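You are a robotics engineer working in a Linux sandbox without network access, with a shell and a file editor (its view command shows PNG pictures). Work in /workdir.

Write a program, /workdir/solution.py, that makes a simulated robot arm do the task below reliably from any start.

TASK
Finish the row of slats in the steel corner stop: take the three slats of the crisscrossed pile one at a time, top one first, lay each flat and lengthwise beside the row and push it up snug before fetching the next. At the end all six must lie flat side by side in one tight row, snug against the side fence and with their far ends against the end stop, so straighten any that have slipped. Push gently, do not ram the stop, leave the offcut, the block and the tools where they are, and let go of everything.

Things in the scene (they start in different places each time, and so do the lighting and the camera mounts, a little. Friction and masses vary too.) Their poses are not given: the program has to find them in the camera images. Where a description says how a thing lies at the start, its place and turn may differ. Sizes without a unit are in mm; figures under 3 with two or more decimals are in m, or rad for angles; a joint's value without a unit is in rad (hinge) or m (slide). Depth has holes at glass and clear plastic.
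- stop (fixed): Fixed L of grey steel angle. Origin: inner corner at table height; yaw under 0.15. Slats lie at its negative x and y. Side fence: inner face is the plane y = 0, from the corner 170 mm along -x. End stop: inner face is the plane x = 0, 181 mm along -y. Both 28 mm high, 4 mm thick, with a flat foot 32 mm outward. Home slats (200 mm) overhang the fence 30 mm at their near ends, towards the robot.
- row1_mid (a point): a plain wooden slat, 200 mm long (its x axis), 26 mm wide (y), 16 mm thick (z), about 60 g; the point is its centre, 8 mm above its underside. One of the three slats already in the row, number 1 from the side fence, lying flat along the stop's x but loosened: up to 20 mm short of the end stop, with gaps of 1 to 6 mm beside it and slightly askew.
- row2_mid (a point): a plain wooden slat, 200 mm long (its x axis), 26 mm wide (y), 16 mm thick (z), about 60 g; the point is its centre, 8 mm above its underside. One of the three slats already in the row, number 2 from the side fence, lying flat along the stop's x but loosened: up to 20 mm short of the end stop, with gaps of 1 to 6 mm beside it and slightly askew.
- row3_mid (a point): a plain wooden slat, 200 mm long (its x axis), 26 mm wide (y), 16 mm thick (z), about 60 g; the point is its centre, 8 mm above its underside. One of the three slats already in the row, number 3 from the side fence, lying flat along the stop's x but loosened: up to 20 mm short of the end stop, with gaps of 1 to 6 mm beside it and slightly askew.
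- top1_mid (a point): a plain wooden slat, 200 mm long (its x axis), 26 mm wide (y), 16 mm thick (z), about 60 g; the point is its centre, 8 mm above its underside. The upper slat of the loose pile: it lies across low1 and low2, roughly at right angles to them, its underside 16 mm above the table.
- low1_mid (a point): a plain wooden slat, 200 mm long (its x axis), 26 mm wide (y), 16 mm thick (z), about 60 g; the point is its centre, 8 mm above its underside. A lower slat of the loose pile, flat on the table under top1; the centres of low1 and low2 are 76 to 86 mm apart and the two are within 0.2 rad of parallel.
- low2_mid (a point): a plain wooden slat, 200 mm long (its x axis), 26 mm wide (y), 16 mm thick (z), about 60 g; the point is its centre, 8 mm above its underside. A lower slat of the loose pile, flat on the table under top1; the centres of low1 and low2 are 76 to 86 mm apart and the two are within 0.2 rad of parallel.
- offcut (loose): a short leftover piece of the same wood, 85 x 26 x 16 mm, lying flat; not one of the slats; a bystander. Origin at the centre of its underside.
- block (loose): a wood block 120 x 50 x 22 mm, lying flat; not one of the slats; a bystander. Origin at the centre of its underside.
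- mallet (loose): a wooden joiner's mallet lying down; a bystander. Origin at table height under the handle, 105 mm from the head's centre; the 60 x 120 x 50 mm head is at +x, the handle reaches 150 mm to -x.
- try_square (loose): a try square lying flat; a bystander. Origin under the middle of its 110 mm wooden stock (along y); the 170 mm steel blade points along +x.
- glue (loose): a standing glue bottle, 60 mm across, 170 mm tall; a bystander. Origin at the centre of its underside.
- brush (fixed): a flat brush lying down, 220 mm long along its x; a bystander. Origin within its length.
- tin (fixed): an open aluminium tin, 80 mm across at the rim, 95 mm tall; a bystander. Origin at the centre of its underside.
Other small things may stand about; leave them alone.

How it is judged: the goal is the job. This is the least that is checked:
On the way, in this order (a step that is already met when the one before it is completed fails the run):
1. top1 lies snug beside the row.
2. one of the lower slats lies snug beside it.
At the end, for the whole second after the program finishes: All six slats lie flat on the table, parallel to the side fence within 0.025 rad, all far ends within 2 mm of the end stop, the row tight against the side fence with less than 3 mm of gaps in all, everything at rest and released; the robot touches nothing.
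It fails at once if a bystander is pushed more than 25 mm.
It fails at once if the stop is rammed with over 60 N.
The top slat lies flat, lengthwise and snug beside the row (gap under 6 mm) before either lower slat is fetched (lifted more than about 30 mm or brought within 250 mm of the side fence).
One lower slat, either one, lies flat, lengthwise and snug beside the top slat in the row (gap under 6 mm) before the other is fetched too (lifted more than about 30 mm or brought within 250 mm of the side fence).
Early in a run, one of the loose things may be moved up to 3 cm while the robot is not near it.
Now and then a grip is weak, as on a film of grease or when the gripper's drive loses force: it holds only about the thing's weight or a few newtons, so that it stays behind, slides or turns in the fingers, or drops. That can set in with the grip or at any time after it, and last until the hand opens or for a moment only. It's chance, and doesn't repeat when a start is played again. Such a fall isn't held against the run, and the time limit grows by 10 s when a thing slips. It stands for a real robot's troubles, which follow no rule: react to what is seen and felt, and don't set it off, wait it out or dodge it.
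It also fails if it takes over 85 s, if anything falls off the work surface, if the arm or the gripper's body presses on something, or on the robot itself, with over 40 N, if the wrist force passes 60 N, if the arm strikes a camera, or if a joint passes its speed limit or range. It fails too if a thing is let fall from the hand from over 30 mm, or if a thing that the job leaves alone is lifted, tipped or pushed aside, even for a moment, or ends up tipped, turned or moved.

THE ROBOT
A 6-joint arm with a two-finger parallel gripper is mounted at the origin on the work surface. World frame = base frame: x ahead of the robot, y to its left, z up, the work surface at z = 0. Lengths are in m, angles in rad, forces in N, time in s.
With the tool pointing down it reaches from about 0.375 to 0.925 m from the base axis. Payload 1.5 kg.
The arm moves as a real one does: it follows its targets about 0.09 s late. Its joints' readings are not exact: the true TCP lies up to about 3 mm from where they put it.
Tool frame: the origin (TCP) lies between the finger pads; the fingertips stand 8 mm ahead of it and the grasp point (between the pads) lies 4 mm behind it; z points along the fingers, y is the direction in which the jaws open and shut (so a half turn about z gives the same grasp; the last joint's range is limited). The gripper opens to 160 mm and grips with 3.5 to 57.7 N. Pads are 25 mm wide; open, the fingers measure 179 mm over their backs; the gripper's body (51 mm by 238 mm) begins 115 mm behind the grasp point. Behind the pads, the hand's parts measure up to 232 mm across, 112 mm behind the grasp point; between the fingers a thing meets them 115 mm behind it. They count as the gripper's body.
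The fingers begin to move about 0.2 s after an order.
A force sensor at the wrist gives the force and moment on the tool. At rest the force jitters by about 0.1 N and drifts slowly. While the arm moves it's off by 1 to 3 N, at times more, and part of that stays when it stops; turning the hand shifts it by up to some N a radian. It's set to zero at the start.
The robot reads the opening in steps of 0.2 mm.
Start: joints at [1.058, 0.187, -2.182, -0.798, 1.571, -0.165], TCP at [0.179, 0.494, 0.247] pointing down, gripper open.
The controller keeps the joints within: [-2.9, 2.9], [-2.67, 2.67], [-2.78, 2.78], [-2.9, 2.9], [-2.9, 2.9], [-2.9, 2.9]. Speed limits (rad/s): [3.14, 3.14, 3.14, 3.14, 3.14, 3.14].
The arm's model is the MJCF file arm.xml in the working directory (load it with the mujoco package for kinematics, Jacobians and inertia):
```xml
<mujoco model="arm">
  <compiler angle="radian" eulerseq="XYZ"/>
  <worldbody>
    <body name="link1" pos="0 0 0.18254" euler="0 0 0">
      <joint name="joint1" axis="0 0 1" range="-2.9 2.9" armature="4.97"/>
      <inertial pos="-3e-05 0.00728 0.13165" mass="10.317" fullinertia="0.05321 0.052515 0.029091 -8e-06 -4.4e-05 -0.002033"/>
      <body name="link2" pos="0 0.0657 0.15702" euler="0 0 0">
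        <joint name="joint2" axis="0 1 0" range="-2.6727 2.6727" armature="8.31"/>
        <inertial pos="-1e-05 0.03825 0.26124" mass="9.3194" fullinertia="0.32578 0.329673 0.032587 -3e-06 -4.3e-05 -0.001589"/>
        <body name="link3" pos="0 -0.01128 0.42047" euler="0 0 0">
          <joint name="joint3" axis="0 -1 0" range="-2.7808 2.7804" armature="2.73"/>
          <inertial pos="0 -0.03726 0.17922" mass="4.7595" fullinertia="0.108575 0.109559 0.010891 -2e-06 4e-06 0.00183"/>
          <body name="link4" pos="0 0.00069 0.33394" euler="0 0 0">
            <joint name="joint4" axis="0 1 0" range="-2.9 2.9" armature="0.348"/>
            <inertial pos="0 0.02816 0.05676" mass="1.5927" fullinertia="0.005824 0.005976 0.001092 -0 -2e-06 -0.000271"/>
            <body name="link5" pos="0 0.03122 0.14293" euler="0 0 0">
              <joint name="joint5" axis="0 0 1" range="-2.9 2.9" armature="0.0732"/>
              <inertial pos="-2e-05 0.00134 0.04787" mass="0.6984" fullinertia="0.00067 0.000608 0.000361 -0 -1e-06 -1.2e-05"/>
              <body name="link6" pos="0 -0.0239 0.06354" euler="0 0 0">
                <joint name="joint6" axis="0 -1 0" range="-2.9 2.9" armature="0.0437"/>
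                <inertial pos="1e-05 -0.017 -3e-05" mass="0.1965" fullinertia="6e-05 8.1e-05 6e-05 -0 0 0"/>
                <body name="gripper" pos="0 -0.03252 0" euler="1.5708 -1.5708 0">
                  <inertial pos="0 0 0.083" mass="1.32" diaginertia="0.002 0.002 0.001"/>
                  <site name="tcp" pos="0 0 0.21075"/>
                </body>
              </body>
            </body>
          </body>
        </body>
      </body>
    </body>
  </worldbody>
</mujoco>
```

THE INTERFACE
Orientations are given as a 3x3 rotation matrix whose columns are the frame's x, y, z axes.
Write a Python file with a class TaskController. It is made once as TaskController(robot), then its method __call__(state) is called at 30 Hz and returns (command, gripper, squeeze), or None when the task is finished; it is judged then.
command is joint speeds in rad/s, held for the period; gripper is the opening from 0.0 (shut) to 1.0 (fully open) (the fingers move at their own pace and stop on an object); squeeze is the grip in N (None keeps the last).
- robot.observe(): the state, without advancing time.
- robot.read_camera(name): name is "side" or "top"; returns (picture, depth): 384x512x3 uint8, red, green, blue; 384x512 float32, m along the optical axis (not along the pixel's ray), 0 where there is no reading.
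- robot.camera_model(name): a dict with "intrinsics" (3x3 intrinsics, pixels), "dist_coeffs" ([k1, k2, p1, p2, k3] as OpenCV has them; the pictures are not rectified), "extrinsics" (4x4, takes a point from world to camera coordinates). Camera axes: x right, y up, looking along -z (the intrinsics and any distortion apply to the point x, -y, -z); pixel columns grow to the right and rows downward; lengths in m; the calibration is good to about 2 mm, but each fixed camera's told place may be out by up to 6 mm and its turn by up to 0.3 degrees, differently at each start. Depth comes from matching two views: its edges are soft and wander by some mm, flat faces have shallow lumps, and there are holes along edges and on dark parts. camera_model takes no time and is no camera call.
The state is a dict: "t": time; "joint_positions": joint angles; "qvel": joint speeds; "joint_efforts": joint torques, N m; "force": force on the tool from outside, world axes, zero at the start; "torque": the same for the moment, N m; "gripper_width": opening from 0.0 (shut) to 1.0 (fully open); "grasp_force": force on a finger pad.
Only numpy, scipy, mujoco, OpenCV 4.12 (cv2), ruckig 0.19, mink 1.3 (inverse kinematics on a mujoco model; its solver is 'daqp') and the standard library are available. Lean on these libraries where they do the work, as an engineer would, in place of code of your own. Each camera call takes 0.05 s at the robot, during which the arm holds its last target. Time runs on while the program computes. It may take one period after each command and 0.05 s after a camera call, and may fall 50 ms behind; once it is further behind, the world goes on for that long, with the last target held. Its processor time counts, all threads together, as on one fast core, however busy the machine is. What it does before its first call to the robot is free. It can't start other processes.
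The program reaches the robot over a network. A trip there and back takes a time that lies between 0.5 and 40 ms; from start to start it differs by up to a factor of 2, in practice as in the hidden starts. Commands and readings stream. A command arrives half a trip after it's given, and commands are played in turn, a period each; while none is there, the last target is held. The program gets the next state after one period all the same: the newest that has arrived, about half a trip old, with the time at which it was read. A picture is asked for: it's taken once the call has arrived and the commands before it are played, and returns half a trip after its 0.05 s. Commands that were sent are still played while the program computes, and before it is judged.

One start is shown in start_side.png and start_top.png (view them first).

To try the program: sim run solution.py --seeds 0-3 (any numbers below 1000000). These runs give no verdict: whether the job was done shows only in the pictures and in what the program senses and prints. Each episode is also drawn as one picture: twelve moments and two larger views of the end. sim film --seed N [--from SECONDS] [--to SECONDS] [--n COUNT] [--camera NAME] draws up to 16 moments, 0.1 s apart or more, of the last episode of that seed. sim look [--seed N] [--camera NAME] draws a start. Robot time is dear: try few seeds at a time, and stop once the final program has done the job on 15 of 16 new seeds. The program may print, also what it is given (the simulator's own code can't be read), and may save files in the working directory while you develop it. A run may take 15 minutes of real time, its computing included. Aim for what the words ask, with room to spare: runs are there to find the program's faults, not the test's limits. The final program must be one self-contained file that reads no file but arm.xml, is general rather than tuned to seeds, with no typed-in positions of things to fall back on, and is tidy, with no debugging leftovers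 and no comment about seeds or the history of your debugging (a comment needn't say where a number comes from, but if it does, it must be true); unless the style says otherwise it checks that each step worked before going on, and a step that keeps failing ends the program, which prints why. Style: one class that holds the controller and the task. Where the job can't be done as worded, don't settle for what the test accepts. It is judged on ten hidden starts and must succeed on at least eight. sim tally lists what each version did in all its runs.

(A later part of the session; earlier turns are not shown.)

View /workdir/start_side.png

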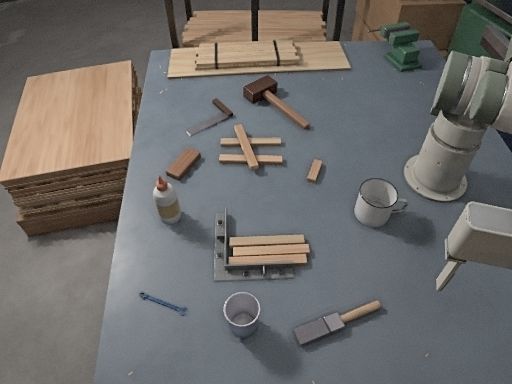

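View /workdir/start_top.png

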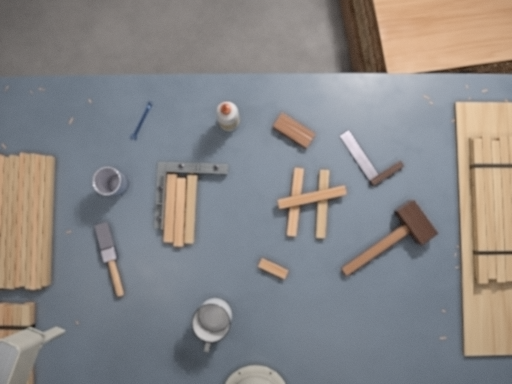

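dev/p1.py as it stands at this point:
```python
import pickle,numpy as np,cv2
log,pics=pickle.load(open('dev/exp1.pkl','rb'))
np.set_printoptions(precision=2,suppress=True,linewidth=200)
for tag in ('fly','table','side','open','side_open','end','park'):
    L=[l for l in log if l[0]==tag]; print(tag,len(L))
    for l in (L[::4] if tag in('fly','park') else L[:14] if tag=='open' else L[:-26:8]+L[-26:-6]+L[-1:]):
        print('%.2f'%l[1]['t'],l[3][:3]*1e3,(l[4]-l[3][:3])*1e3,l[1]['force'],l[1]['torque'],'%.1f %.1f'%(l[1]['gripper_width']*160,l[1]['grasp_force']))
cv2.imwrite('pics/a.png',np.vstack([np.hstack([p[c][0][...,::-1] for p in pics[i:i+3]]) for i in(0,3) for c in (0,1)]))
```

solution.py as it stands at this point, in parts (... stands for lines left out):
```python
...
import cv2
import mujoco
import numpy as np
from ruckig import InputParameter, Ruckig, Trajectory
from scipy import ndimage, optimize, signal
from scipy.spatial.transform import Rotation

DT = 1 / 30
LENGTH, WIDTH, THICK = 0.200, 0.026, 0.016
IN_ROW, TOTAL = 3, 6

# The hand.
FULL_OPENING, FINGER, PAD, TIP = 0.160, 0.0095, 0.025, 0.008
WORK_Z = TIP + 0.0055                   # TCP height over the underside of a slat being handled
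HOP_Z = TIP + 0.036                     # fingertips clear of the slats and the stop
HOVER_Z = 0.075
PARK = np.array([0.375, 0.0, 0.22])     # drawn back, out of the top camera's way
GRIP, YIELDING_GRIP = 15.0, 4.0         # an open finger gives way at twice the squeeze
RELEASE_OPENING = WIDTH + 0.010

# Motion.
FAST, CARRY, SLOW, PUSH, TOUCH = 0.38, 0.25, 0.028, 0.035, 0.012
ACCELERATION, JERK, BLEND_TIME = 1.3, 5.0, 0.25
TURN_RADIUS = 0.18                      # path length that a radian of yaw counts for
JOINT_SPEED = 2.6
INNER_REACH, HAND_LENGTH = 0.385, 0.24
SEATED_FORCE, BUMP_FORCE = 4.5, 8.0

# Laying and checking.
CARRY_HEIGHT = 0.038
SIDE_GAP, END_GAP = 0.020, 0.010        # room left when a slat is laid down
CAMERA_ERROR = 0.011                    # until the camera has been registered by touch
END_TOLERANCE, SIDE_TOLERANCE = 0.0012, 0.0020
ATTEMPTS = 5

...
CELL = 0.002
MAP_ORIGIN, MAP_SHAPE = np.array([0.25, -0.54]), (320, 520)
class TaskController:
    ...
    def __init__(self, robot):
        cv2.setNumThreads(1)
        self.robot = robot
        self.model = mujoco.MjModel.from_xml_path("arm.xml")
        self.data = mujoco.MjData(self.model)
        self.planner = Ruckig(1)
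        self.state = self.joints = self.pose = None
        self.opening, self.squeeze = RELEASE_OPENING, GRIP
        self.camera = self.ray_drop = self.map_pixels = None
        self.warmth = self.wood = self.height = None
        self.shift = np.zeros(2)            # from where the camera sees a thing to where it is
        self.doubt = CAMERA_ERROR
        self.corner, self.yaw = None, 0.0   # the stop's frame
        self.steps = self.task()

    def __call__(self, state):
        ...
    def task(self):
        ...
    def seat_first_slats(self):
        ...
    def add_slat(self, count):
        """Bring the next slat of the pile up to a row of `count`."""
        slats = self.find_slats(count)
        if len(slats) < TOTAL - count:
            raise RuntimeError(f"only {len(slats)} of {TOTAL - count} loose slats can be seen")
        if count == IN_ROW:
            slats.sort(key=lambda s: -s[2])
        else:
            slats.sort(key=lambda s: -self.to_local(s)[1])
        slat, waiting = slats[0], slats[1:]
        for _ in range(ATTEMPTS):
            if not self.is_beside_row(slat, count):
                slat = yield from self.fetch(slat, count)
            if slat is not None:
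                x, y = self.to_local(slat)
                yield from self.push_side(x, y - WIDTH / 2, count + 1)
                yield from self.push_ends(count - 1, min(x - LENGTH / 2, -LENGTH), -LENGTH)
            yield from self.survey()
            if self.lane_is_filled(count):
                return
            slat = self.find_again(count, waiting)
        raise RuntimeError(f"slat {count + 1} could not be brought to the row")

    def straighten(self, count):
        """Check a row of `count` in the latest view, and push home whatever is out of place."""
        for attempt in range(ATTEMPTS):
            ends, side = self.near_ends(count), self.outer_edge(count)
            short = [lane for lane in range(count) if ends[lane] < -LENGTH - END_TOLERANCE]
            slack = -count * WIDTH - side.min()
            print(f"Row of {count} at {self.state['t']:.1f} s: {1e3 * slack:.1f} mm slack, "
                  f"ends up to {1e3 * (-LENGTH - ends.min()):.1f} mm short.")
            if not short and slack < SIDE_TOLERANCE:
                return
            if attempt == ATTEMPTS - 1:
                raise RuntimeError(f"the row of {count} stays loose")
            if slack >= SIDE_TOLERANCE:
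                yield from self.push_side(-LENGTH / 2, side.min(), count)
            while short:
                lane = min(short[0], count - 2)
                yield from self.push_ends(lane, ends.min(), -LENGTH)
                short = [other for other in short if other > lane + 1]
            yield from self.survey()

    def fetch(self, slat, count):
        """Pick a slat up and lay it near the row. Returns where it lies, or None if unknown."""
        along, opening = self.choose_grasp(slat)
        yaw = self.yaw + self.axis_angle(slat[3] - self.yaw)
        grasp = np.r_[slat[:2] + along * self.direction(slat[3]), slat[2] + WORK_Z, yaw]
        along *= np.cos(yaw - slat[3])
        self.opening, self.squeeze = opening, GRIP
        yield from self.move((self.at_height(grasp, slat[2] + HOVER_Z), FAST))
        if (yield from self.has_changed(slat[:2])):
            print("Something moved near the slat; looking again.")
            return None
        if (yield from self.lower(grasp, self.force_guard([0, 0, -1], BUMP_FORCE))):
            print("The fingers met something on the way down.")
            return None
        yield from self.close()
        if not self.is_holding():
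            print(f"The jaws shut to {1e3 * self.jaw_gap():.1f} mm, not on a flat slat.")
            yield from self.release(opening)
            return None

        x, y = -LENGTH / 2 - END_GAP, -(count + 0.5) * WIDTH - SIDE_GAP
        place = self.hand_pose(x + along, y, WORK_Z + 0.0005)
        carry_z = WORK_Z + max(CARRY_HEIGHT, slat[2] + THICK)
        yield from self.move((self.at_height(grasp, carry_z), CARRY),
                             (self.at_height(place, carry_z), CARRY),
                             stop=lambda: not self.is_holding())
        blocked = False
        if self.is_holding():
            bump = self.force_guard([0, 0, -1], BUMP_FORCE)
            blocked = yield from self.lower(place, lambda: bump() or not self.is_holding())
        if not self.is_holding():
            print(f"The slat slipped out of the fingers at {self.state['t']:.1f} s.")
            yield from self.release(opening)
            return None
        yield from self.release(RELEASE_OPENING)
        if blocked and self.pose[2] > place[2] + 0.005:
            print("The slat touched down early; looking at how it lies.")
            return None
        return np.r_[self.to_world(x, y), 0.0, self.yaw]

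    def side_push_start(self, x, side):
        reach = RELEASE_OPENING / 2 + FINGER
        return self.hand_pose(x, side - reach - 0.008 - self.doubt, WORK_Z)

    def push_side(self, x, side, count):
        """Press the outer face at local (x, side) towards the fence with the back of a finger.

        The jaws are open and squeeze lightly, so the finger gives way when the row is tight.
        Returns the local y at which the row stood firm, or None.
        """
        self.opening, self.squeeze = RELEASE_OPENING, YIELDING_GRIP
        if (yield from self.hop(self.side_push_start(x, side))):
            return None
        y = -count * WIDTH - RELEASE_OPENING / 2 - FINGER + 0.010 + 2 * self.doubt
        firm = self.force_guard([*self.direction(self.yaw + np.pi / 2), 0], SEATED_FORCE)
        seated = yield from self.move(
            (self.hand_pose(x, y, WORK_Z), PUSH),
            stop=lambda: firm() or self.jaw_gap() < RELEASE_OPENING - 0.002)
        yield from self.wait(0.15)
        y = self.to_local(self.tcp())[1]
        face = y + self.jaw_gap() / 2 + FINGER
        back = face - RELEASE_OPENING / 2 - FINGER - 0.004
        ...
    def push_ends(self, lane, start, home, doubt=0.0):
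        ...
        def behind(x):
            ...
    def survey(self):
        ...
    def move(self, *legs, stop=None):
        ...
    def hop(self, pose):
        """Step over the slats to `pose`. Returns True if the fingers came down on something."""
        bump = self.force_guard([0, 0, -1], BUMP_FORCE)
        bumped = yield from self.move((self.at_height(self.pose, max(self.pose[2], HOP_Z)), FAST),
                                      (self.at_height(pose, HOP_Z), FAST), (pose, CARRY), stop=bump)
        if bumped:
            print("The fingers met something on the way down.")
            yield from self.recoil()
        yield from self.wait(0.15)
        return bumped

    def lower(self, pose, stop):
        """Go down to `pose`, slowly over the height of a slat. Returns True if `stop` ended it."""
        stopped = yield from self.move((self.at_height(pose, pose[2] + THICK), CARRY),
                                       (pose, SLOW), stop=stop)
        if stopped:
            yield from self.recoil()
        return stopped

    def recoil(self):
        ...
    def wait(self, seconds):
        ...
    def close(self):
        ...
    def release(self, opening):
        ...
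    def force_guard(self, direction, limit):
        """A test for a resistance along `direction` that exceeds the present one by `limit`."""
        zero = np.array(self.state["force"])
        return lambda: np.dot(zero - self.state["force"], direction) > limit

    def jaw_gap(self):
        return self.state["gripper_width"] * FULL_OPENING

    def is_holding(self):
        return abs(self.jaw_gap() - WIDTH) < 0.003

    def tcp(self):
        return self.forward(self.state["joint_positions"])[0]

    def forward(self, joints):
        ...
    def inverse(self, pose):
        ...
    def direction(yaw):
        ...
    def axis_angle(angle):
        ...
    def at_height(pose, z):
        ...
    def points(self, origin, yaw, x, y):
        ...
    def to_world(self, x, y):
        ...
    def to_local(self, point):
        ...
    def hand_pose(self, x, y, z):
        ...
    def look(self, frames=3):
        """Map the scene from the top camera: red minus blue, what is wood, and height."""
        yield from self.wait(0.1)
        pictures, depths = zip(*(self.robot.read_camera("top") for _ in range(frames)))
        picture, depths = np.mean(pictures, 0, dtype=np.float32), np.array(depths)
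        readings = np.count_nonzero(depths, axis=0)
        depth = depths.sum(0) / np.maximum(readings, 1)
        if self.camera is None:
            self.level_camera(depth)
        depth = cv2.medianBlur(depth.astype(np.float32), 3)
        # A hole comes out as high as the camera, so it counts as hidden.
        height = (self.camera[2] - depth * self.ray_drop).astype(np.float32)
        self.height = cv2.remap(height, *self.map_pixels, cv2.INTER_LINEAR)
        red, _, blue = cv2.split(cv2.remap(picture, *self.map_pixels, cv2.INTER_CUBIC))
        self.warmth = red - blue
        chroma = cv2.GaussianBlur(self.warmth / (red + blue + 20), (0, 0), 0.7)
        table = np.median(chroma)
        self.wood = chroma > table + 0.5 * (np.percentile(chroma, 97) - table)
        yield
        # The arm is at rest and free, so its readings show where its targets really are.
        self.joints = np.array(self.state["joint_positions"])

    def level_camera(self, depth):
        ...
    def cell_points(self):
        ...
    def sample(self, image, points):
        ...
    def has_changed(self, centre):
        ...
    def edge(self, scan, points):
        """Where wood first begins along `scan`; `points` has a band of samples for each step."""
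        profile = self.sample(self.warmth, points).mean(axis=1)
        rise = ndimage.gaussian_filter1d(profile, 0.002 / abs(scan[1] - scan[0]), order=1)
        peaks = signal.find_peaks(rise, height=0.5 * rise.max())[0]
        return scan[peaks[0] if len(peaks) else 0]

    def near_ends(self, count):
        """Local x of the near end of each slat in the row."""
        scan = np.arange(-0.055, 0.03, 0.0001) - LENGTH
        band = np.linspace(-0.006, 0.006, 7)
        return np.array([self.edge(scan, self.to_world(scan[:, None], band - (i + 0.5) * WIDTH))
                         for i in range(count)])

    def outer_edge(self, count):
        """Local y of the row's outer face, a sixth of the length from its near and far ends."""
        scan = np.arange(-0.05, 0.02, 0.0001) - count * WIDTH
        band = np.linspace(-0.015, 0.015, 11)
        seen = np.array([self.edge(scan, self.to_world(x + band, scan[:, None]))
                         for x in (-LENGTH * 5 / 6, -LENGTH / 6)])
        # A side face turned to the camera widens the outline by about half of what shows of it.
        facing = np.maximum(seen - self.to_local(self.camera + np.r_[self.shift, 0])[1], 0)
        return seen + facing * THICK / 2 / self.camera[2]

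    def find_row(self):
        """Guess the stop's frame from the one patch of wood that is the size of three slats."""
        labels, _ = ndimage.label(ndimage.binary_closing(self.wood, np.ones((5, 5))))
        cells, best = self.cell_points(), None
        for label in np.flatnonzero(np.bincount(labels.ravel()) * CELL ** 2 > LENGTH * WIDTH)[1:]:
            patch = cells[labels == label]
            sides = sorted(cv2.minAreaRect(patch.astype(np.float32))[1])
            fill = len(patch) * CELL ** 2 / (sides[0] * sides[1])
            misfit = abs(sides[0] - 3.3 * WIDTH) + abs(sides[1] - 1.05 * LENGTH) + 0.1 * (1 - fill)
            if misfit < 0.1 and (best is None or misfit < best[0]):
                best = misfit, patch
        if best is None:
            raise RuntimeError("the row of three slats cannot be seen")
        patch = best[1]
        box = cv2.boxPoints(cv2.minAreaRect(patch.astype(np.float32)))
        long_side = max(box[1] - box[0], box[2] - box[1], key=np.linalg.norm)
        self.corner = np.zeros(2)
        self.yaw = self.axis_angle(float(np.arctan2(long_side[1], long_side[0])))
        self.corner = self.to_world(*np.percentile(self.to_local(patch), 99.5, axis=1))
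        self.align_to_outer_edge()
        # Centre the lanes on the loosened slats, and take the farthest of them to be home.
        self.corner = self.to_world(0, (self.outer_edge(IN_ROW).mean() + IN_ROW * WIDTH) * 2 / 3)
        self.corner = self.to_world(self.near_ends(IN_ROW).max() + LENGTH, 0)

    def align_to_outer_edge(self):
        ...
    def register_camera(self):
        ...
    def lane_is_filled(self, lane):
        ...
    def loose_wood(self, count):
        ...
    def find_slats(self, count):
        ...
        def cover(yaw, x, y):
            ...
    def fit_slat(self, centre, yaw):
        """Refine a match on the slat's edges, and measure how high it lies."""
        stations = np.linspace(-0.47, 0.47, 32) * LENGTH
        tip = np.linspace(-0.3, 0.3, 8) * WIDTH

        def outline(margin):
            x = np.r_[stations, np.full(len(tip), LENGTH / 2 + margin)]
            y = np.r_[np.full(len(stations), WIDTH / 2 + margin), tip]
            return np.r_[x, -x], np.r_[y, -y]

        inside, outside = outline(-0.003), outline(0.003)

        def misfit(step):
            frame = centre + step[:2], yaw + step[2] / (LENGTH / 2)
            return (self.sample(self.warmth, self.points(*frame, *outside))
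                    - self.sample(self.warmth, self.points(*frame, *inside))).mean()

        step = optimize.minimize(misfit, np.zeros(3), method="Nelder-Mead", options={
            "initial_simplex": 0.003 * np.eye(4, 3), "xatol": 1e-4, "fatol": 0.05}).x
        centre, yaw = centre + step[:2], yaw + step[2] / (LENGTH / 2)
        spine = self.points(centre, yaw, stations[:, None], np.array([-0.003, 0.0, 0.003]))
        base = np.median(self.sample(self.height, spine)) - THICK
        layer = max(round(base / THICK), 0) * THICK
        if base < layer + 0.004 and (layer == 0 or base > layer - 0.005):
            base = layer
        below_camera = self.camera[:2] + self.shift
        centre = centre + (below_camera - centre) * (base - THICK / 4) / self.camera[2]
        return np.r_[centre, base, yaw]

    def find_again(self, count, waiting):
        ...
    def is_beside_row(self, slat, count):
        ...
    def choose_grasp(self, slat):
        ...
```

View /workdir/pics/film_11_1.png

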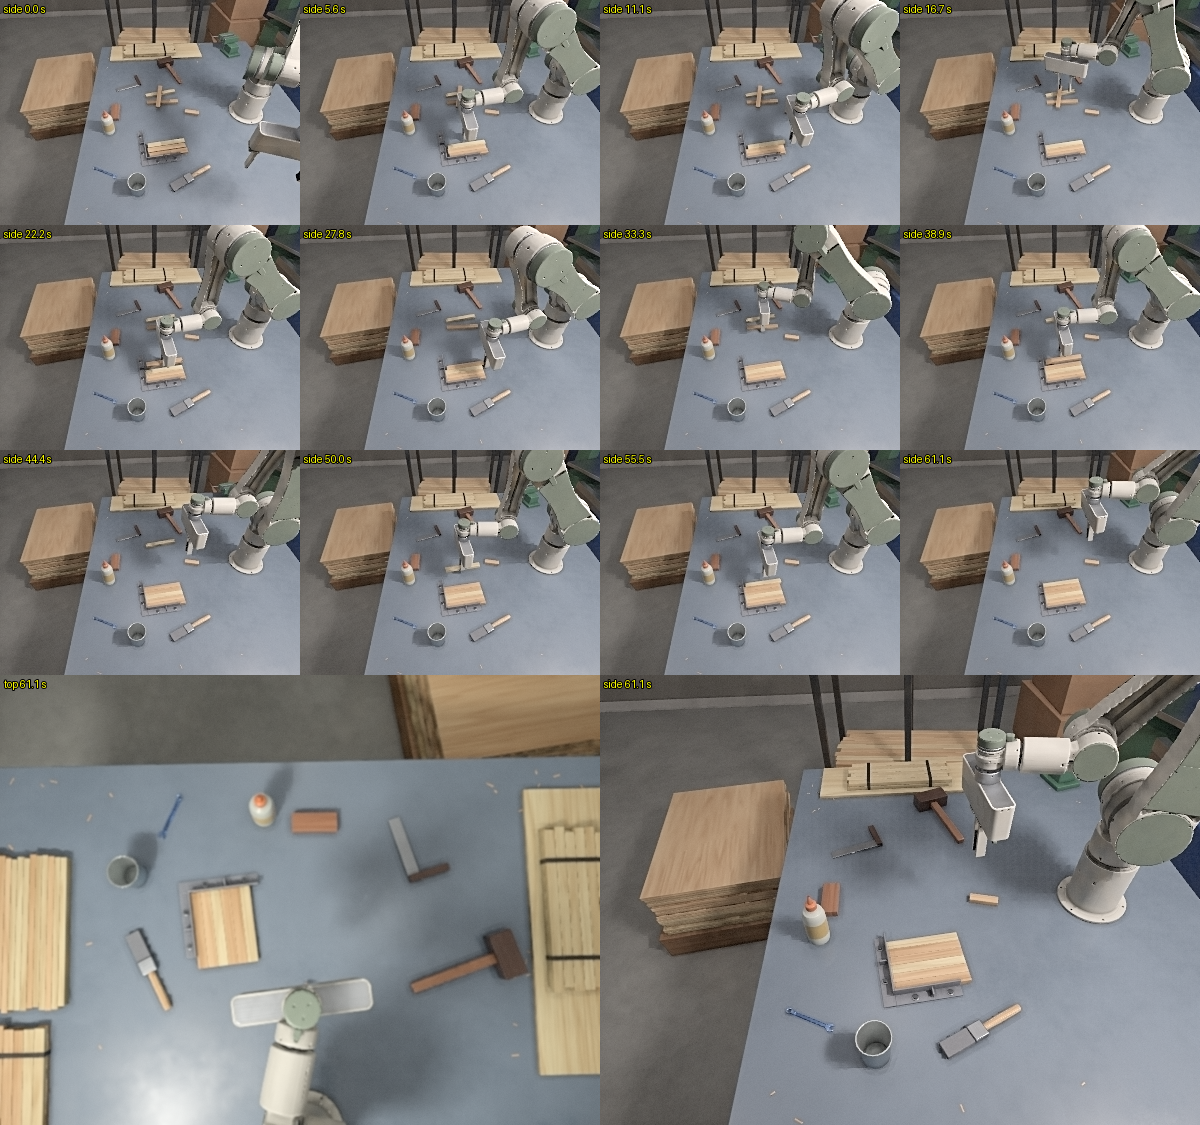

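```bash
cd /workdir; cat > dev/chan.py <<'E'
import sys,pickle,numpy as np,cv2,glob
sys.path.insert(0,'.')
import solution as S
np.set_printoptions(precision=1,suppress=True,linewidth=200)
class R:
    def read_camera(s,n): s.i+=1; return s.raw[s.i%len(s.raw)]
    def camera_model(s,n): return s.m
for f in sorted(glob.glob('data/run_*')):
    log,views,m=pickle.load(open(f,'rb')); r=R(); r.m=m; r.i=0
    c=S.TaskController(r); c.state=log[0][0]
    r.raw=views[0][1]; list(c.look())
    t,r.raw,c.shift,c.corner,c.yaw=views[-1]; list(c.look())
    pic=cv2.remap(np.mean([a[0] for a in r.raw],0,dtype=np.float32),*c.map_pixels,cv2.INTER_CUBIC)
    print(f)
    for n,w in dict(warm=[1,0,-1],red=[1,0,0],lum=[.3,.59,.11],mix=[1,0,-.5]).items():
        c.warmth=pic@np.array(w,np.float32); print('  ',n,(c.near_ends(6)+.2)*1e3,(c.outer_edge(6)+.156)*1e3)
E
python dev/chan.py
cat > dev/plot.py <<'E'
import sys,pickle,numpy as np,cv2
log,views,m=pickle.load(open(sys.argv[1],'rb')); t0,t1=float(sys.argv[2]),float(sys.argv[3])
L=[l for l in log if t0<=l[0]['t']<=t1]; t=np.array([l[0]['t'] for l in L])
im=np.full((1000,1600,3),255,np.uint8)
def pl(y,row,lo,hi,col):
    p=np.c_[(t-t0)/(t1-t0)*1560+40,row*330+320-(np.clip(y,lo,hi)-lo)/(hi-lo)*310]; cv2.polylines(im,[p.astype(np.int32)],False,col,1,cv2.LINE_AA)
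    for v in np.linspace(lo,hi,7):
        yy=int(row*330+320-(v-lo)/(hi-lo)*310); cv2.putText(im,'%.0f'%v,(0,yy),0,.4,(0,0,0)); im[yy,40::6]=150
pl(np.array([l[1][2] for l in L])*1e3,0,0,60,(200,0,0)); pl(np.array([l[2][2] for l in L])*1e3,0,0,60,(0,0,200))
for i,c in enumerate([(0,0,200),(0,160,0),(200,0,0)]): pl(np.array([l[0]['force'][i] for l in L]),1,-15,15,c)
pl(np.array([l[0]['gripper_width'] for l in L])*160,2,0,60,(0,0,0)); pl(np.array([l[0]['grasp_force'] for l in L]),2,0,60,(0,0,200))
for s in range(int(t0),int(t1)+1): cv2.putText(im,str(s),(int((s-t0)/(t1-t0)*1560+40),998),0,.4,(0,0,0))
cv2.imwrite('pics/a.png',im)
E
python dev/plot.py data/run_0.4931* 2 32
```

View /workdir/pics/a.png

```text
data/run_0.4931_0.0077.pkl
   warm [ 0.  -0.7 -0.1  0.1 -0.7 -1. ] [0.5 0.3]
   red [ 0.4  0.2  0.4  0.3 -0.1 -0.1] [2.5 2.2]
   lum [ 0.5  0.3  0.4  0.3  0.  -0.1] [2.5 2.3]
   mix [ 0.3  0.1  0.3  0.2 -0.3 -0.2] [2.3 1.9]
data/run_0.5106_-0.0028.pkl
   warm [ 0.1  0.9  0.   0.7 -0.2  0.6] [0.3 0.6]
   red [1.5 1.2 0.9 1.1 0.9 0.7] [1.6 1.6]
   lum [  1.6   1.3   1.    1.1 -52.3 -36.6] [1.6 1.6]
   mix [1.2 1.1 0.8 1.  0.7 0.7] [1.4 1.5]
```

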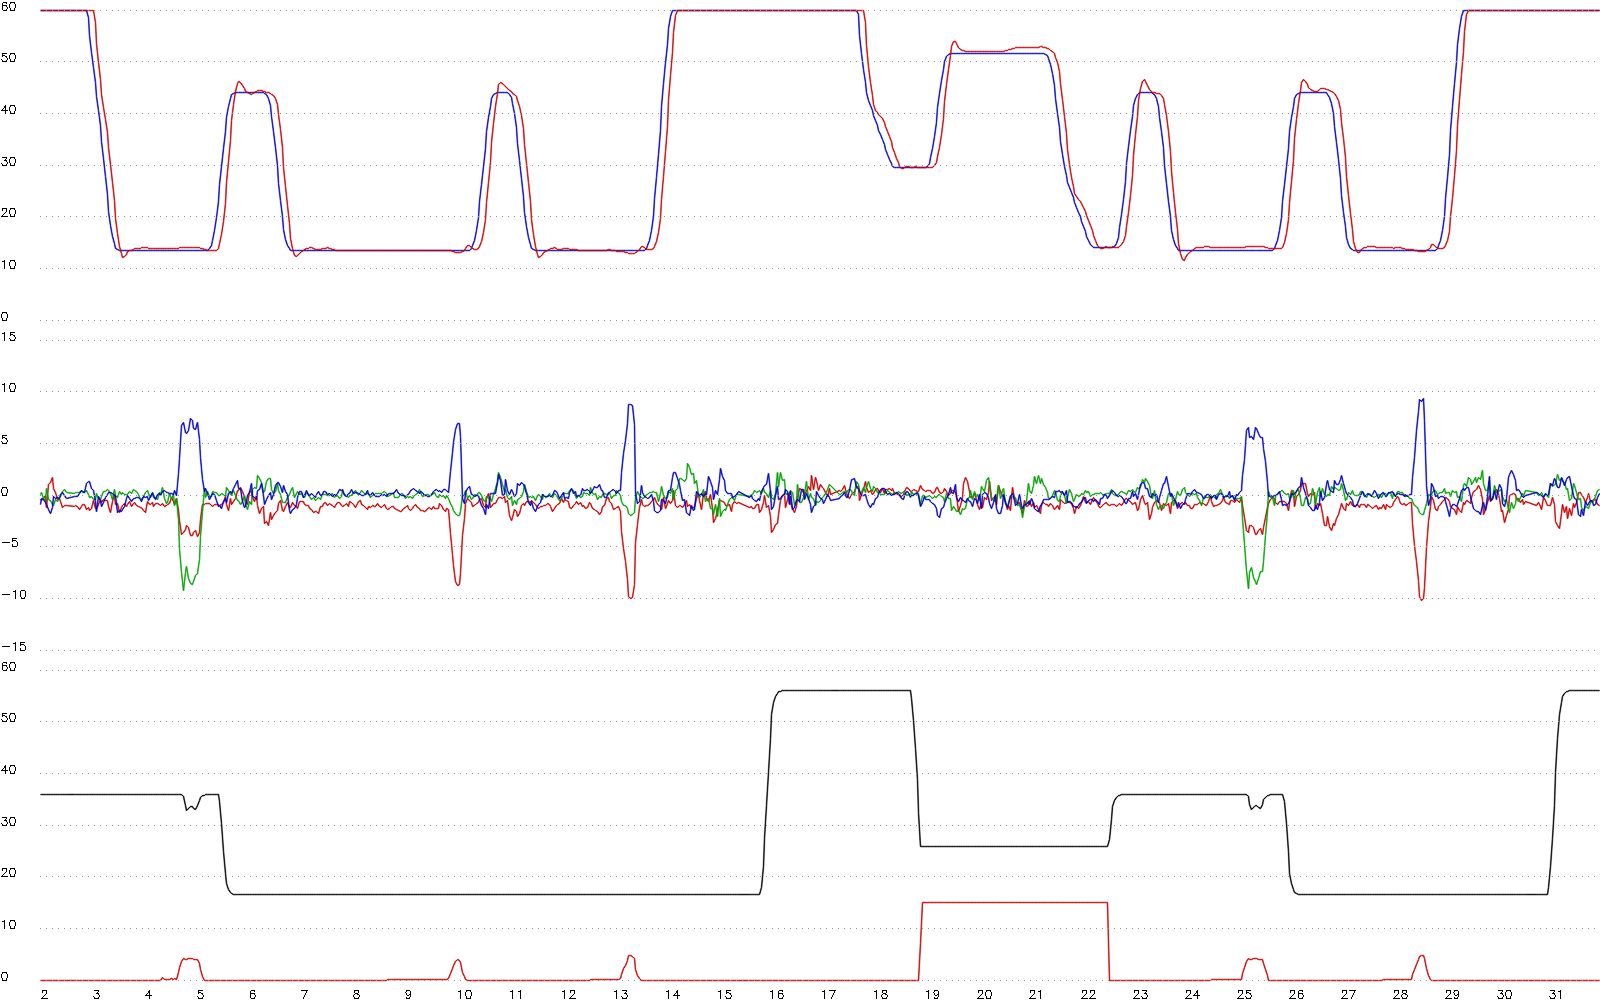

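```bash
cd /workdir; python - <<'E'
s=open('solution.py').read()
def rep(a,b,n=1):
    global s
    assert s.count(a)>=1,a
    s=s.replace(a,b)
def between(a,b,new):
    global s
    i=s.index(a); j=s.index(b,i); s=s[:i]+new+s[j:]
rep("WORK_Z = TIP + 0.0055                   # TCP height over the underside of a slat being handled\n",
"GRASP_Z = TIP + 0.0055                  # TCP height over the underside of a gripped slat\nPUSH_Z = TIP + 0.0065\n")
between("    def straighten","    def side_push_start",'''    def straighten(self, count):
        """Check a row of `count` in the latest view, and push home whatever is out of place."""
        felt_tight = False
        for attempt in range(ATTEMPTS):
            ends, side = self.near_ends(count), self.outer_edge(count).min()
            short = -LENGTH - ends - self.end_bias[:count]
            slack = -count * WIDTH - side
            print(f"Row of {count} at {self.state['t']:.1f} s: {1e3 * slack:.1f} mm slack, "
                  f"ends up to {1e3 * short.max():.1f} mm short.")
            if felt_tight and short.max() < 2 * END_TOLERANCE and slack < 2 * SIDE_TOLERANCE:
                # Touch is the finer sense: what little is still seen is the camera's error.
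                self.end_bias[:count] += np.maximum(short, 0)
                return
            lanes = list(np.flatnonzero(short > END_TOLERANCE))
            if not lanes and slack < SIDE_TOLERANCE:
                return
            if attempt == ATTEMPTS - 1:
                raise RuntimeError(f"the row of {count} stays loose")
            felt_tight = True
            while lanes:
                lane = min(lanes[0], count - 2)
                lanes = [other for other in lanes if other > lane + 1]
                end = yield from self.push_ends(lane, ends.min(), -LENGTH)
                felt_tight &= end is not None and -LENGTH - end < 1.5 * END_TOLERANCE
            face = yield from self.push_side(-LENGTH / 2, side, count)
            felt_tight &= face is not None and -count * WIDTH - face < SIDE_TOLERANCE
            yield from self.survey()

    def pick(self, slat):
        """Grip a slat. Returns how far ahead of its centre the hand holds it, or None."""
        along, opening = self.choose_grasp(slat)
        yaw = self.yaw + self.axis_angle(slat[3] - self.yaw)
        grasp = np.r_[slat[:2] + along * self.direction(slat[3]), slat[2] + GRASP_Z, yaw]
        self.opening, self.squeeze = opening, GRIP
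        yield from self.move((self.at_height(grasp, slat[2] + HOVER_Z), FAST))
        if (yield from self.has_changed(slat[:2])):
            print("Something moved near the slat; looking again.")
            return None
        if (yield from self.lower(grasp, self.force_guard(DOWN, BUMP_FORCE))):
            print("The fingers met something on the way down.")
            return None
        yield from self.close()
        if abs(self.jaw_gap() - WIDTH) > 0.004:
            print(f"The jaws shut to {1e3 * self.jaw_gap():.1f} mm, not on a flat slat.")
            yield from self.release(opening)
            return None
        return along * np.cos(yaw - slat[3])

    def lay(self, along, count):
        """Carry the gripped slat to the row and lay it down. Returns it, or None if it is astray."""
        y = -(count + 0.5) * WIDTH - SIDE_GAP
        place = self.hand_pose(along - LENGTH / 2 - END_GAP, y, GRASP_Z + 0.0005)
        carry_z = max(GRASP_Z + CARRY_HEIGHT, self.pose[2] + THICK)
        yield from self.move((self.at_height(self.pose, carry_z), CARRY),
                             (self.at_height(place, carry_z), CARRY), stop=self.is_empty)
        bump, landed = self.force_guard(DOWN, BUMP_FORCE), False
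        while not landed:
            if self.is_empty():
                print(f"The slat slipped out of the fingers at {self.state['t']:.1f} s.")
                return None
            # Stop at once if the jaws start to shut, or they would come down on the fallen slat.
            least = self.jaw_gap() - 0.003
            stopped = yield from self.lower(place, lambda: bump() or self.jaw_gap() < least)
            landed = not stopped or self.jaw_gap() >= least
            if not landed:
                yield from self.wait(0.2)
        yield from self.release(RELEASE_OPENING)
        yield from self.look(frames=1)
        far = self.far_end(y)
        if far is not None and self.pose[2] < place[2] + 0.005:
            slat = np.r_[self.to_world(far - LENGTH / 2, y), 0.0, self.yaw]
            if self.is_beside_row(slat, count):
                return slat
        print("The slat does not lie as intended; looking again.")
        return None

''')
rep('''                slat = yield from self.fetch(slat, count)
''','''                along = yield from self.pick(slat)
                slat = None if along is None else (yield from self.lay(along, count))
''')
rep("WORK_Z","PUSH_Z")
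rep("[0, 0, -1], BUMP","DOWN, BUMP")
rep("SEATED_FORCE, BUMP_FORCE = 4.5, 8.0\n","SEATED_FORCE, BUMP_FORCE = 4.5, 8.0\nDOWN = (0, 0, -1)\n")
rep("FAST, CARRY, SLOW, PUSH, TOUCH = 0.38, 0.25, 0.028, 0.035, 0.012","FAST, CARRY, DESCEND, PUSH, SLOW, TOUCH = 0.38, 0.25, 0.075, 0.035, 0.028, 0.012")
between("        bumped = yield from self.move(","        if bumped",'''        bumped = yield from self.move((self.at_height(self.pose, max(self.pose[2], HOP_Z)), FAST),
                                      (self.at_height(pose, HOP_Z), FAST), (pose, DESCEND),
                                      stop=bump)
''')
between("        stopped = yield from self.move((self.at_height(pose, pose[2] + THICK)","        if stopped",'''        above = self.at_height(pose, min(pose[2] + THICK, self.pose[2]))
        stopped = yield from self.move((above, CARRY), (pose, SLOW), stop=stop)
''')
between("    def is_holding","    def tcp",'''    def is_empty(self):
        return self.jaw_gap() < 0.7 * THICK

''')
rep("self.warmth = self.wood = self.height = None","self.red = self.warmth = self.wood = self.height = None")
rep("        self.doubt = CAMERA_ERROR\n","        self.doubt = CAMERA_ERROR\n        self.end_bias = np.zeros(TOTAL)\n")
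rep('''        red, _, blue = cv2.split(cv2.remap(picture, *self.map_pixels, cv2.INTER_CUBIC))
        self.warmth = red - blue
        chroma = cv2.GaussianBlur(self.warmth / (red + blue + 20), (0, 0), 0.7)''','''        self.red, _, blue = cv2.split(cv2.remap(picture, *self.map_pixels, cv2.INTER_CUBIC))
        self.warmth = self.red - blue
        chroma = cv2.GaussianBlur(self.warmth / (self.red + blue + 20), (0, 0), 0.7)''')
between("        profile = self.sample(self.warmth, points)","    def near_ends",'''        smoothing = 0.002 / abs(scan[1] - scan[0])
        warmth, red = (ndimage.gaussian_filter1d(self.sample(image, points).mean(axis=1), smoothing,
                                                 order=1) for image in (self.warmth, self.red))
        peaks = signal.find_peaks(warmth, height=0.5 * warmth.max())[0]
        # Colour tells wood from the rest but is blurred; brightness pins the edge down.
        near = np.abs(scan - scan[peaks[0] if len(peaks) else 0]) < 0.004
        return scan[near][np.argmax((warmth + red)[near])]

''')
between("        seen = np.array([self.edge","    def find_row",'''        return np.array([self.edge(scan, self.to_world(x + band, scan[:, None]))
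                         for x in (-LENGTH * 5 / 6, -LENGTH / 6)])

    def far_end(self, y):
        """Local x of the far end of a slat lying flat along local `y`, or None if none is seen."""
        scan, band = np.arange(0.03, -0.05, -0.0001), y + np.linspace(-0.006, 0.006, 7)
        x = self.edge(scan, self.to_world(scan[:, None], band))
        inside = self.to_world(x - 0.007, band)
        flat = np.median(self.sample(self.height, inside)) < 1.6 * THICK
        return x if flat and self.sample(self.wood, inside).mean() > 0.9 else None

''')
rep("(base - THICK / 4) / self.camera[2]","(base - THICK / 4) / self.camera[2]")
open('solution.py','w').write(s)
s=open('dev/hook.py').read()
between("    def fetch","    def straighten",'''    def pick(s,slat):
        print('  %.1f pick'%s.state['t'],np.round(slat,3).tolist(),s.choose_grasp(slat))
        return (yield from super().pick(slat))
    def far_end(s,y):
        r=super().far_end(y); print('  far',r and round(r*1e3,1),'z %.1f'%(s.pose[2]*1e3)); return r
''')
open('dev/hook.py','w').write(s)
E
cat solution.py dev/hook.py > dev/logged.py; python dev/offline.py | grep -v '^  '; sim run dev/logged.py --seeds 2-7
```

```text
0 t 0.13 0.13 0.23 tab 0.0004 0.0003 [0.6294 0.2307] -0.131 [-0.2019 -0.2059 -0.2002] [-0.078 -0.078] [np.True_, np.True_, np.True_, np.False_]
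1 t 0.11 0.13 0.23 tab 0.0004 0.0003 [0.6488 0.235 ] -0.098 [-0.2005 -0.2056 -0.2031] [-0.078 -0.078] [np.True_, np.True_, np.True_, np.False_]
2 t 0.17 0.16 0.18 tab 0.0003 0.0004 [0.6018 0.2785] 0.108 [-0.2037 -0.2    -0.2036] [-0.078 -0.078] [np.True_, np.True_, np.True_, np.False_]
3 t 0.10 0.11 0.24 tab 0.0003 0.0004 [0.6575 0.2302] 0.029 [-0.2106 -0.2    -0.2055] [-0.0781 -0.078 ] [np.True_, np.True_, np.True_, np.False_]
4 t 0.10 0.13 0.24 tab 0.0004 0.0003 [0.6848 0.1805] -0.105 [-0.204  -0.1999 -0.2079] [-0.078 -0.078] [np.True_, np.True_, np.True_, np.False_]
5 t 0.13 0.11 0.24 tab 0.0004 0.0003 [0.6527 0.2298] -0.023 [-0.2003 -0.2056 -0.2172] [-0.078 -0.078] [np.True_, np.True_, np.True_, np.False_]
6 t 0.13 0.12 0.24 tab 0.0003 0.0004 [0.628 0.274] -0.065 [-0.209  -0.2001 -0.2102] [-0.078 -0.078] [np.True_, np.True_, np.True_, np.False_]
7 t 0.11 0.11 0.24 tab 0.0003 0.0004 [0.6508 0.2384] -0.047 [-0.2062 -0.2064 -0.1999] [-0.078 -0.078] [np.True_, np.True_, np.True_, np.False_]
seed 2: ran (68.6 s, 0.05 s of it while the program computed)
  peaks (forces smoothed over 0.04 s; joint_speed as a share of its limit): {'wrist_N': 12.67, 'joint_speed': 0.52}
  printed:
      5.4 side 3 6.16
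      10.1 ends 0 8.41
      13.4 ends 1 8.26
      seen ends [ 0.3 -0.2  0. ] side [0. 0.] yaw -0.0944
    Row of 3 at 15.4 s: -0.0 mm slack, ends up to 0.2 mm short.
      15.4 pick [0.616, -0.195, 0.016, 1.443] (0.0, 0.056)
      far -11.4 z 14.0
      26.2 side 4 -0.03
      29.4 ends 2 -0.25
      seen ends [ 0.2 -0.1 -0.1  0.1] side [0.6 0.6] yaw -0.0944
    Row of 4 at 31.3 s: -0.6 mm slack, ends up to 0.1 mm short.
      31.3 pick [0.632, -0.163, 0.0, 2.878] (0.0, 0.056)
    The slat slipped out of the fingers at 35.9 s.
      37.6 pick [0.591, -0.039, 0.0, 2.941] (0.0, 0.056)
      far -9.0 z 14.0
      46.9 side 5 -0.01
      50.0 ends 3 -0.39
      seen ends [ 0.4  0.   0.   0.3 -0.2] side [1.  0.3] yaw -0.0944
    Row of 5 at 52.0 s: -0.3 mm slack, ends up to 0.2 mm short.
      52.0 pick [0.608, -0.24, 0.0, 2.988] (0.0, 0.056)
      far -10.0 z 14.0
      62.2 side 6 -0.07
      65.4 ends 4 -0.58
      seen ends [ 0.4 -0.1  0.   0.3 -0.1 -0.7] side [ 0.5 -0.2] yaw -0.0944
    Row of 6 at 67.2 s: 0.2 mm slack, ends up to 0.7 mm short.
    Done: six slats lie tight in the corner stop.
    KEY 0.5046_0.0247 t 67.2 shift [-0.9  1.1] yaw -0.0944 corner [0.658 0.245] minz 12.7 maxq3 2.65
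seed 3: ran (62.32 s, 0.06 s of it while the program computed)
  peaks (forces smoothed over 0.04 s; joint_speed as a share of its limit): {'wrist_N': 13.48, 'joint_speed': 0.5}
  printed:
      5.5 side 3 4.98
      10.2 ends 0 7.55
      13.5 ends 1 7.28
      seen ends [-0.2  0.   0.1] side [0. 0.] yaw 0.0135
    Row of 3 at 15.5 s: -0.0 mm slack, ends up to 0.2 mm short.
      15.5 pick [0.602, -0.196, 0.016, 1.779] (0.0, 0.056)
      far -7.0 z 14.0
      26.0 side 4 -0.07
      29.1 ends 2 0.17
      seen ends [-0.2  0.   0.1  0. ] side [-1.   0.1] yaw 0.0135
    Row of 4 at 31.1 s: 1.0 mm slack, ends up to 0.2 mm short.
      31.1 pick [0.586, -0.157, 0.0, 0.018] (0.0, 0.056)
      far -8.8 z 14.0
      40.8 side 5 -0.05
      44.0 ends 3 0.25
      seen ends [-0.2  0.   0.1  0.   0.4] side [-0.9 -0.7] yaw 0.0135
    Row of 5 at 45.9 s: 0.9 mm slack, ends up to 0.2 mm short.
      45.9 pick [0.575, -0.234, 0.0, 3.085] (0.0, 0.056)
      far -8.7 z 14.0
      55.9 side 6 -0.13
      59.1 ends 4 0.38
      seen ends [-0.1  0.   0.1  0.   0.2  0.6] side [-0.9 -0.6] yaw 0.0135
    Row of 6 at 61.0 s: 0.9 mm slack, ends up to 0.1 mm short.
    Done: six slats lie tight in the corner stop.
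    KEY 0.5176_0.0079 t 61.0 shift [ 0.6 -0.4] yaw 0.0135 corner [0.665 0.239] minz 12.9 maxq3 2.63
seed 4: ran (60.87 s, 0.07 s of it while the program computed)
  peaks (forces smoothed over 0.04 s; joint_speed as a share of its limit): {'wrist_N': 13.39, 'joint_speed': 0.5}
  printed:
      5.6 side 3 5.84
      10.3 ends 0 8.56
      13.6 ends 1 8.62
      seen ends [ 0.  -0.2  0. ] side [0. 0.] yaw -0.1024
    Row of 3 at 15.5 s: -0.0 mm slack, ends up to 0.2 mm short.
      15.5 pick [0.544, -0.156, 0.016, 2.059] (0.0, 0.056)
      far -7.9 z 14.0
      25.4 side 4 -0.04
      28.5 ends 2 -0.04
      seen ends [ 0.1 -0.1 -0.1 -0.3] side [1.2 0.9] yaw -0.1024
    Row of 4 at 30.4 s: -0.9 mm slack, ends up to 0.3 mm short.
      30.4 pick [0.537, -0.116, 0.0, 0.171] (0.0, 0.056)
      far -10.5 z 14.0
      39.8 side 5 -0.09
      43.0 ends 3 -0.05
      seen ends [ 0.1 -0.2 -0.1 -0.4  0.1] side [1.4 1.1] yaw -0.1024
    Row of 5 at 44.8 s: -1.1 mm slack, ends up to 0.4 mm short.
      44.8 pick [0.555, -0.19, 0.0, 0.024] (0.0, 0.056)
      far -9.9 z 14.0
      54.5 side 6 -0.04
      57.6 ends 4 -0.04
      seen ends [ 0.1 -0.1 -0.2 -0.4  0.2 -0.6] side [0.4 0.7] yaw -0.1024
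    Row of 6 at 59.5 s: -0.4 mm slack, ends up to 0.6 mm short.
    Done: six slats lie tight in the corner stop.
    KEY 0.4942_-0.0054 t 59.5 shift [4.  0.5] yaw -0.1024 corner [0.694 0.19 ] minz 12.6 maxq3 2.63
seed 5: ran (63.36 s, 0.06 s of it while the program computed)
  peaks (forces smoothed over 0.04 s; joint_speed as a share of its limit): {'wrist_N': 14.46, 'joint_speed': 0.52}
  printed:
      5.4 side 3 5.34
      10.5 ends 0 13.25
      13.9 ends 1 13.12
      seen ends [ 0.1  0.  -0.5] side [0. 0.] yaw -0.0532
    Row of 3 at 15.9 s: -0.0 mm slack, ends up to 0.5 mm short.
      15.9 pick [0.587, -0.197, 0.016, 1.492] (0.0, 0.056)
      far -12.5 z 14.0
      26.6 side 4 -0.09
      29.9 ends 2 -0.01
      seen ends [ 0.2  0.  -0.6 -0.1] side [0.4 0.1] yaw -0.0532
    Row of 4 at 31.8 s: -0.1 mm slack, ends up to 0.6 mm short.
      31.8 pick [0.592, -0.161, 0.0, 2.788] (0.0, 0.056)
      far -8.3 z 14.0
      41.7 side 5 -0.11
      44.8 ends 3 0.01
      seen ends [ 0.1  0.  -0.5 -0.2 -0.3] side [0. 0.] yaw -0.0532
    Row of 5 at 46.8 s: -0.0 mm slack, ends up to 0.5 mm short.
      46.8 pick [0.565, -0.239, 0.0, 2.621] (0.0, 0.056)
      far -8.3 z 14.0
      57.0 side 6 -0.15
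      60.1 ends 4 -0.03
      seen ends [ 0.1 -0.1 -0.5 -0.1 -0.5 -0.6] side [0.2 0.2] yaw -0.0532
    Row of 6 at 62.0 s: -0.2 mm slack, ends up to 0.6 mm short.
    Done: six slats lie tight in the corner stop.
    KEY 0.5031_0.0196 t 62.0 shift [0.6 0.5] yaw -0.0532 corner [0.665 0.246] minz 12.9 maxq3 2.64
seed 6: ran (70.43 s, 0.06 s of it while the program computed)
  peaks (forces smoothed over 0.04 s; joint_speed as a share of its limit): {'wrist_N': 14.68, 'joint_speed': 0.53}
  printed:
      5.4 side 3 2.63
      10.4 ends 0 8.22
      14.0 ends 1 8.01
      seen ends [-0.2  0.   0.1] side [0. 0.] yaw -0.0235
    Row of 3 at 15.9 s: -0.0 mm slack, ends up to 0.2 mm short.
      15.9 pick [0.555, -0.213, 0.016, 1.718] (0.0, 0.056)
      far -7.2 z 14.0
      26.5 side 4 0.05
      29.6 ends 2 -0.3
      seen ends [-0.3  0.   0.3 -0.5] side [-0.1  0.3] yaw -0.0235
    Row of 4 at 31.5 s: 0.1 mm slack, ends up to 0.5 mm short.
      31.5 pick [0.549, -0.173, 0.0, 3.035] (0.0, 0.056)
      far -11.4 z 14.0
      41.3 side 5 0.05
      44.5 ends 3 -0.57
      seen ends [-0.3  0.   0.3 -0.4 -0.5] side [ 0.1 -0.4] yaw -0.0235
    Row of 5 at 46.4 s: 0.4 mm slack, ends up to 0.5 mm short.
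      46.4 pick [0.543, -0.257, 0.0, 3.032] (0.0, 0.056)
      far -11.6 z 14.0
      56.6 side 6 0.09
      59.8 ends 4 -0.8
      seen ends [-0.2 -0.1  0.3 -0.4 -0.5 -1.3] side [ 0.4 -0.2] yaw -0.0235
    Row of 6 at 61.6 s: 0.2 mm slack, ends up to 1.3 mm short.
      64.2 ends 4 -0.83
      67.1 side 6 -0.14
    Row of 6 at 69.1 s: -0.0 mm slack, ends up to 0.6 mm short.
    Done: six slats lie tight in the corner stop.
    KEY 0.5303_-0.0064 t 69.1 shift [ 5.6 -2. ] yaw -0.0235 corner [0.66  0.236] minz 12.8 maxq3 2.65
seed 7: ran (69.78 s)
  peaks (forces smoothed over 0.04 s; joint_speed as a share of its limit): {'wrist_N': 12.97, 'joint_speed': 0.52}
  printed:
      5.4 side 3 6.12
      10.7 ends 0 15.4
      14.3 ends 1 15.35
      seen ends [-0.1  0.   0. ] side [0. 0.] yaw -0.0642
    Row of 3 at 16.4 s: -0.0 mm slack, ends up to 0.1 mm short.
      16.4 pick [0.577, -0.205, 0.016, 2.263] (0.0, 0.056)
      far -8.8 z 14.0
      26.8 side 4 0.01
      29.9 ends 2 -0.17
      seen ends [-0.1  0.1  0.   0.3] side [0.2 0.4] yaw -0.0642
    Row of 4 at 31.9 s: -0.2 mm slack, ends up to 0.1 mm short.
      31.9 pick [0.578, -0.161, 0.0, 0.404] (0.0, 0.056)
      far -8.9 z 14.0
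      42.0 side 5 0.01
      45.0 ends 3 -0.29
      seen ends [0.  0.1 0.  0.3 0.3] side [-0.1  0.5] yaw -0.0642
    Row of 5 at 47.0 s: 0.1 mm slack, ends up to -0.0 mm short.
      47.0 pick [0.604, -0.241, 0.0, 0.221] (0.0, 0.056)
    The slat slipped out of the fingers at 50.9 s.
      53.0 pick [0.604, -0.242, 0.0, 0.222] (0.0, 0.056)
      far -10.2 z 14.0
      63.4 side 6 -0.02
      66.5 ends 4 -0.42
      seen ends [ 0.   0.2  0.   0.4  0.3 -0.1] side [-0.2  0. ] yaw -0.0642
    Row of 6 at 68.5 s: 0.2 mm slack, ends up to 0.1 mm short.
    Done: six slats lie tight in the corner stop.
    KEY 0.4899_-0.0017 t 68.5 shift [10.   0.7] yaw -0.0642 corner [0.643 0.284] minz 12.9 maxq3 2.66
seed 2 drawn, picture: /workdir/pics/film_17_2.png
seed 3 drawn, picture: /workdir/pics/film_17_3.png
seed 4 drawn, picture: /workdir/pics/film_17_4.png
seed 5 drawn, picture: /workdir/pics/film_17_5.png
seed 6 drawn, picture: /workdir/pics/film_17_6.png
seed 7 drawn, picture: /workdir/pics/film_17_7.png
6 run
```

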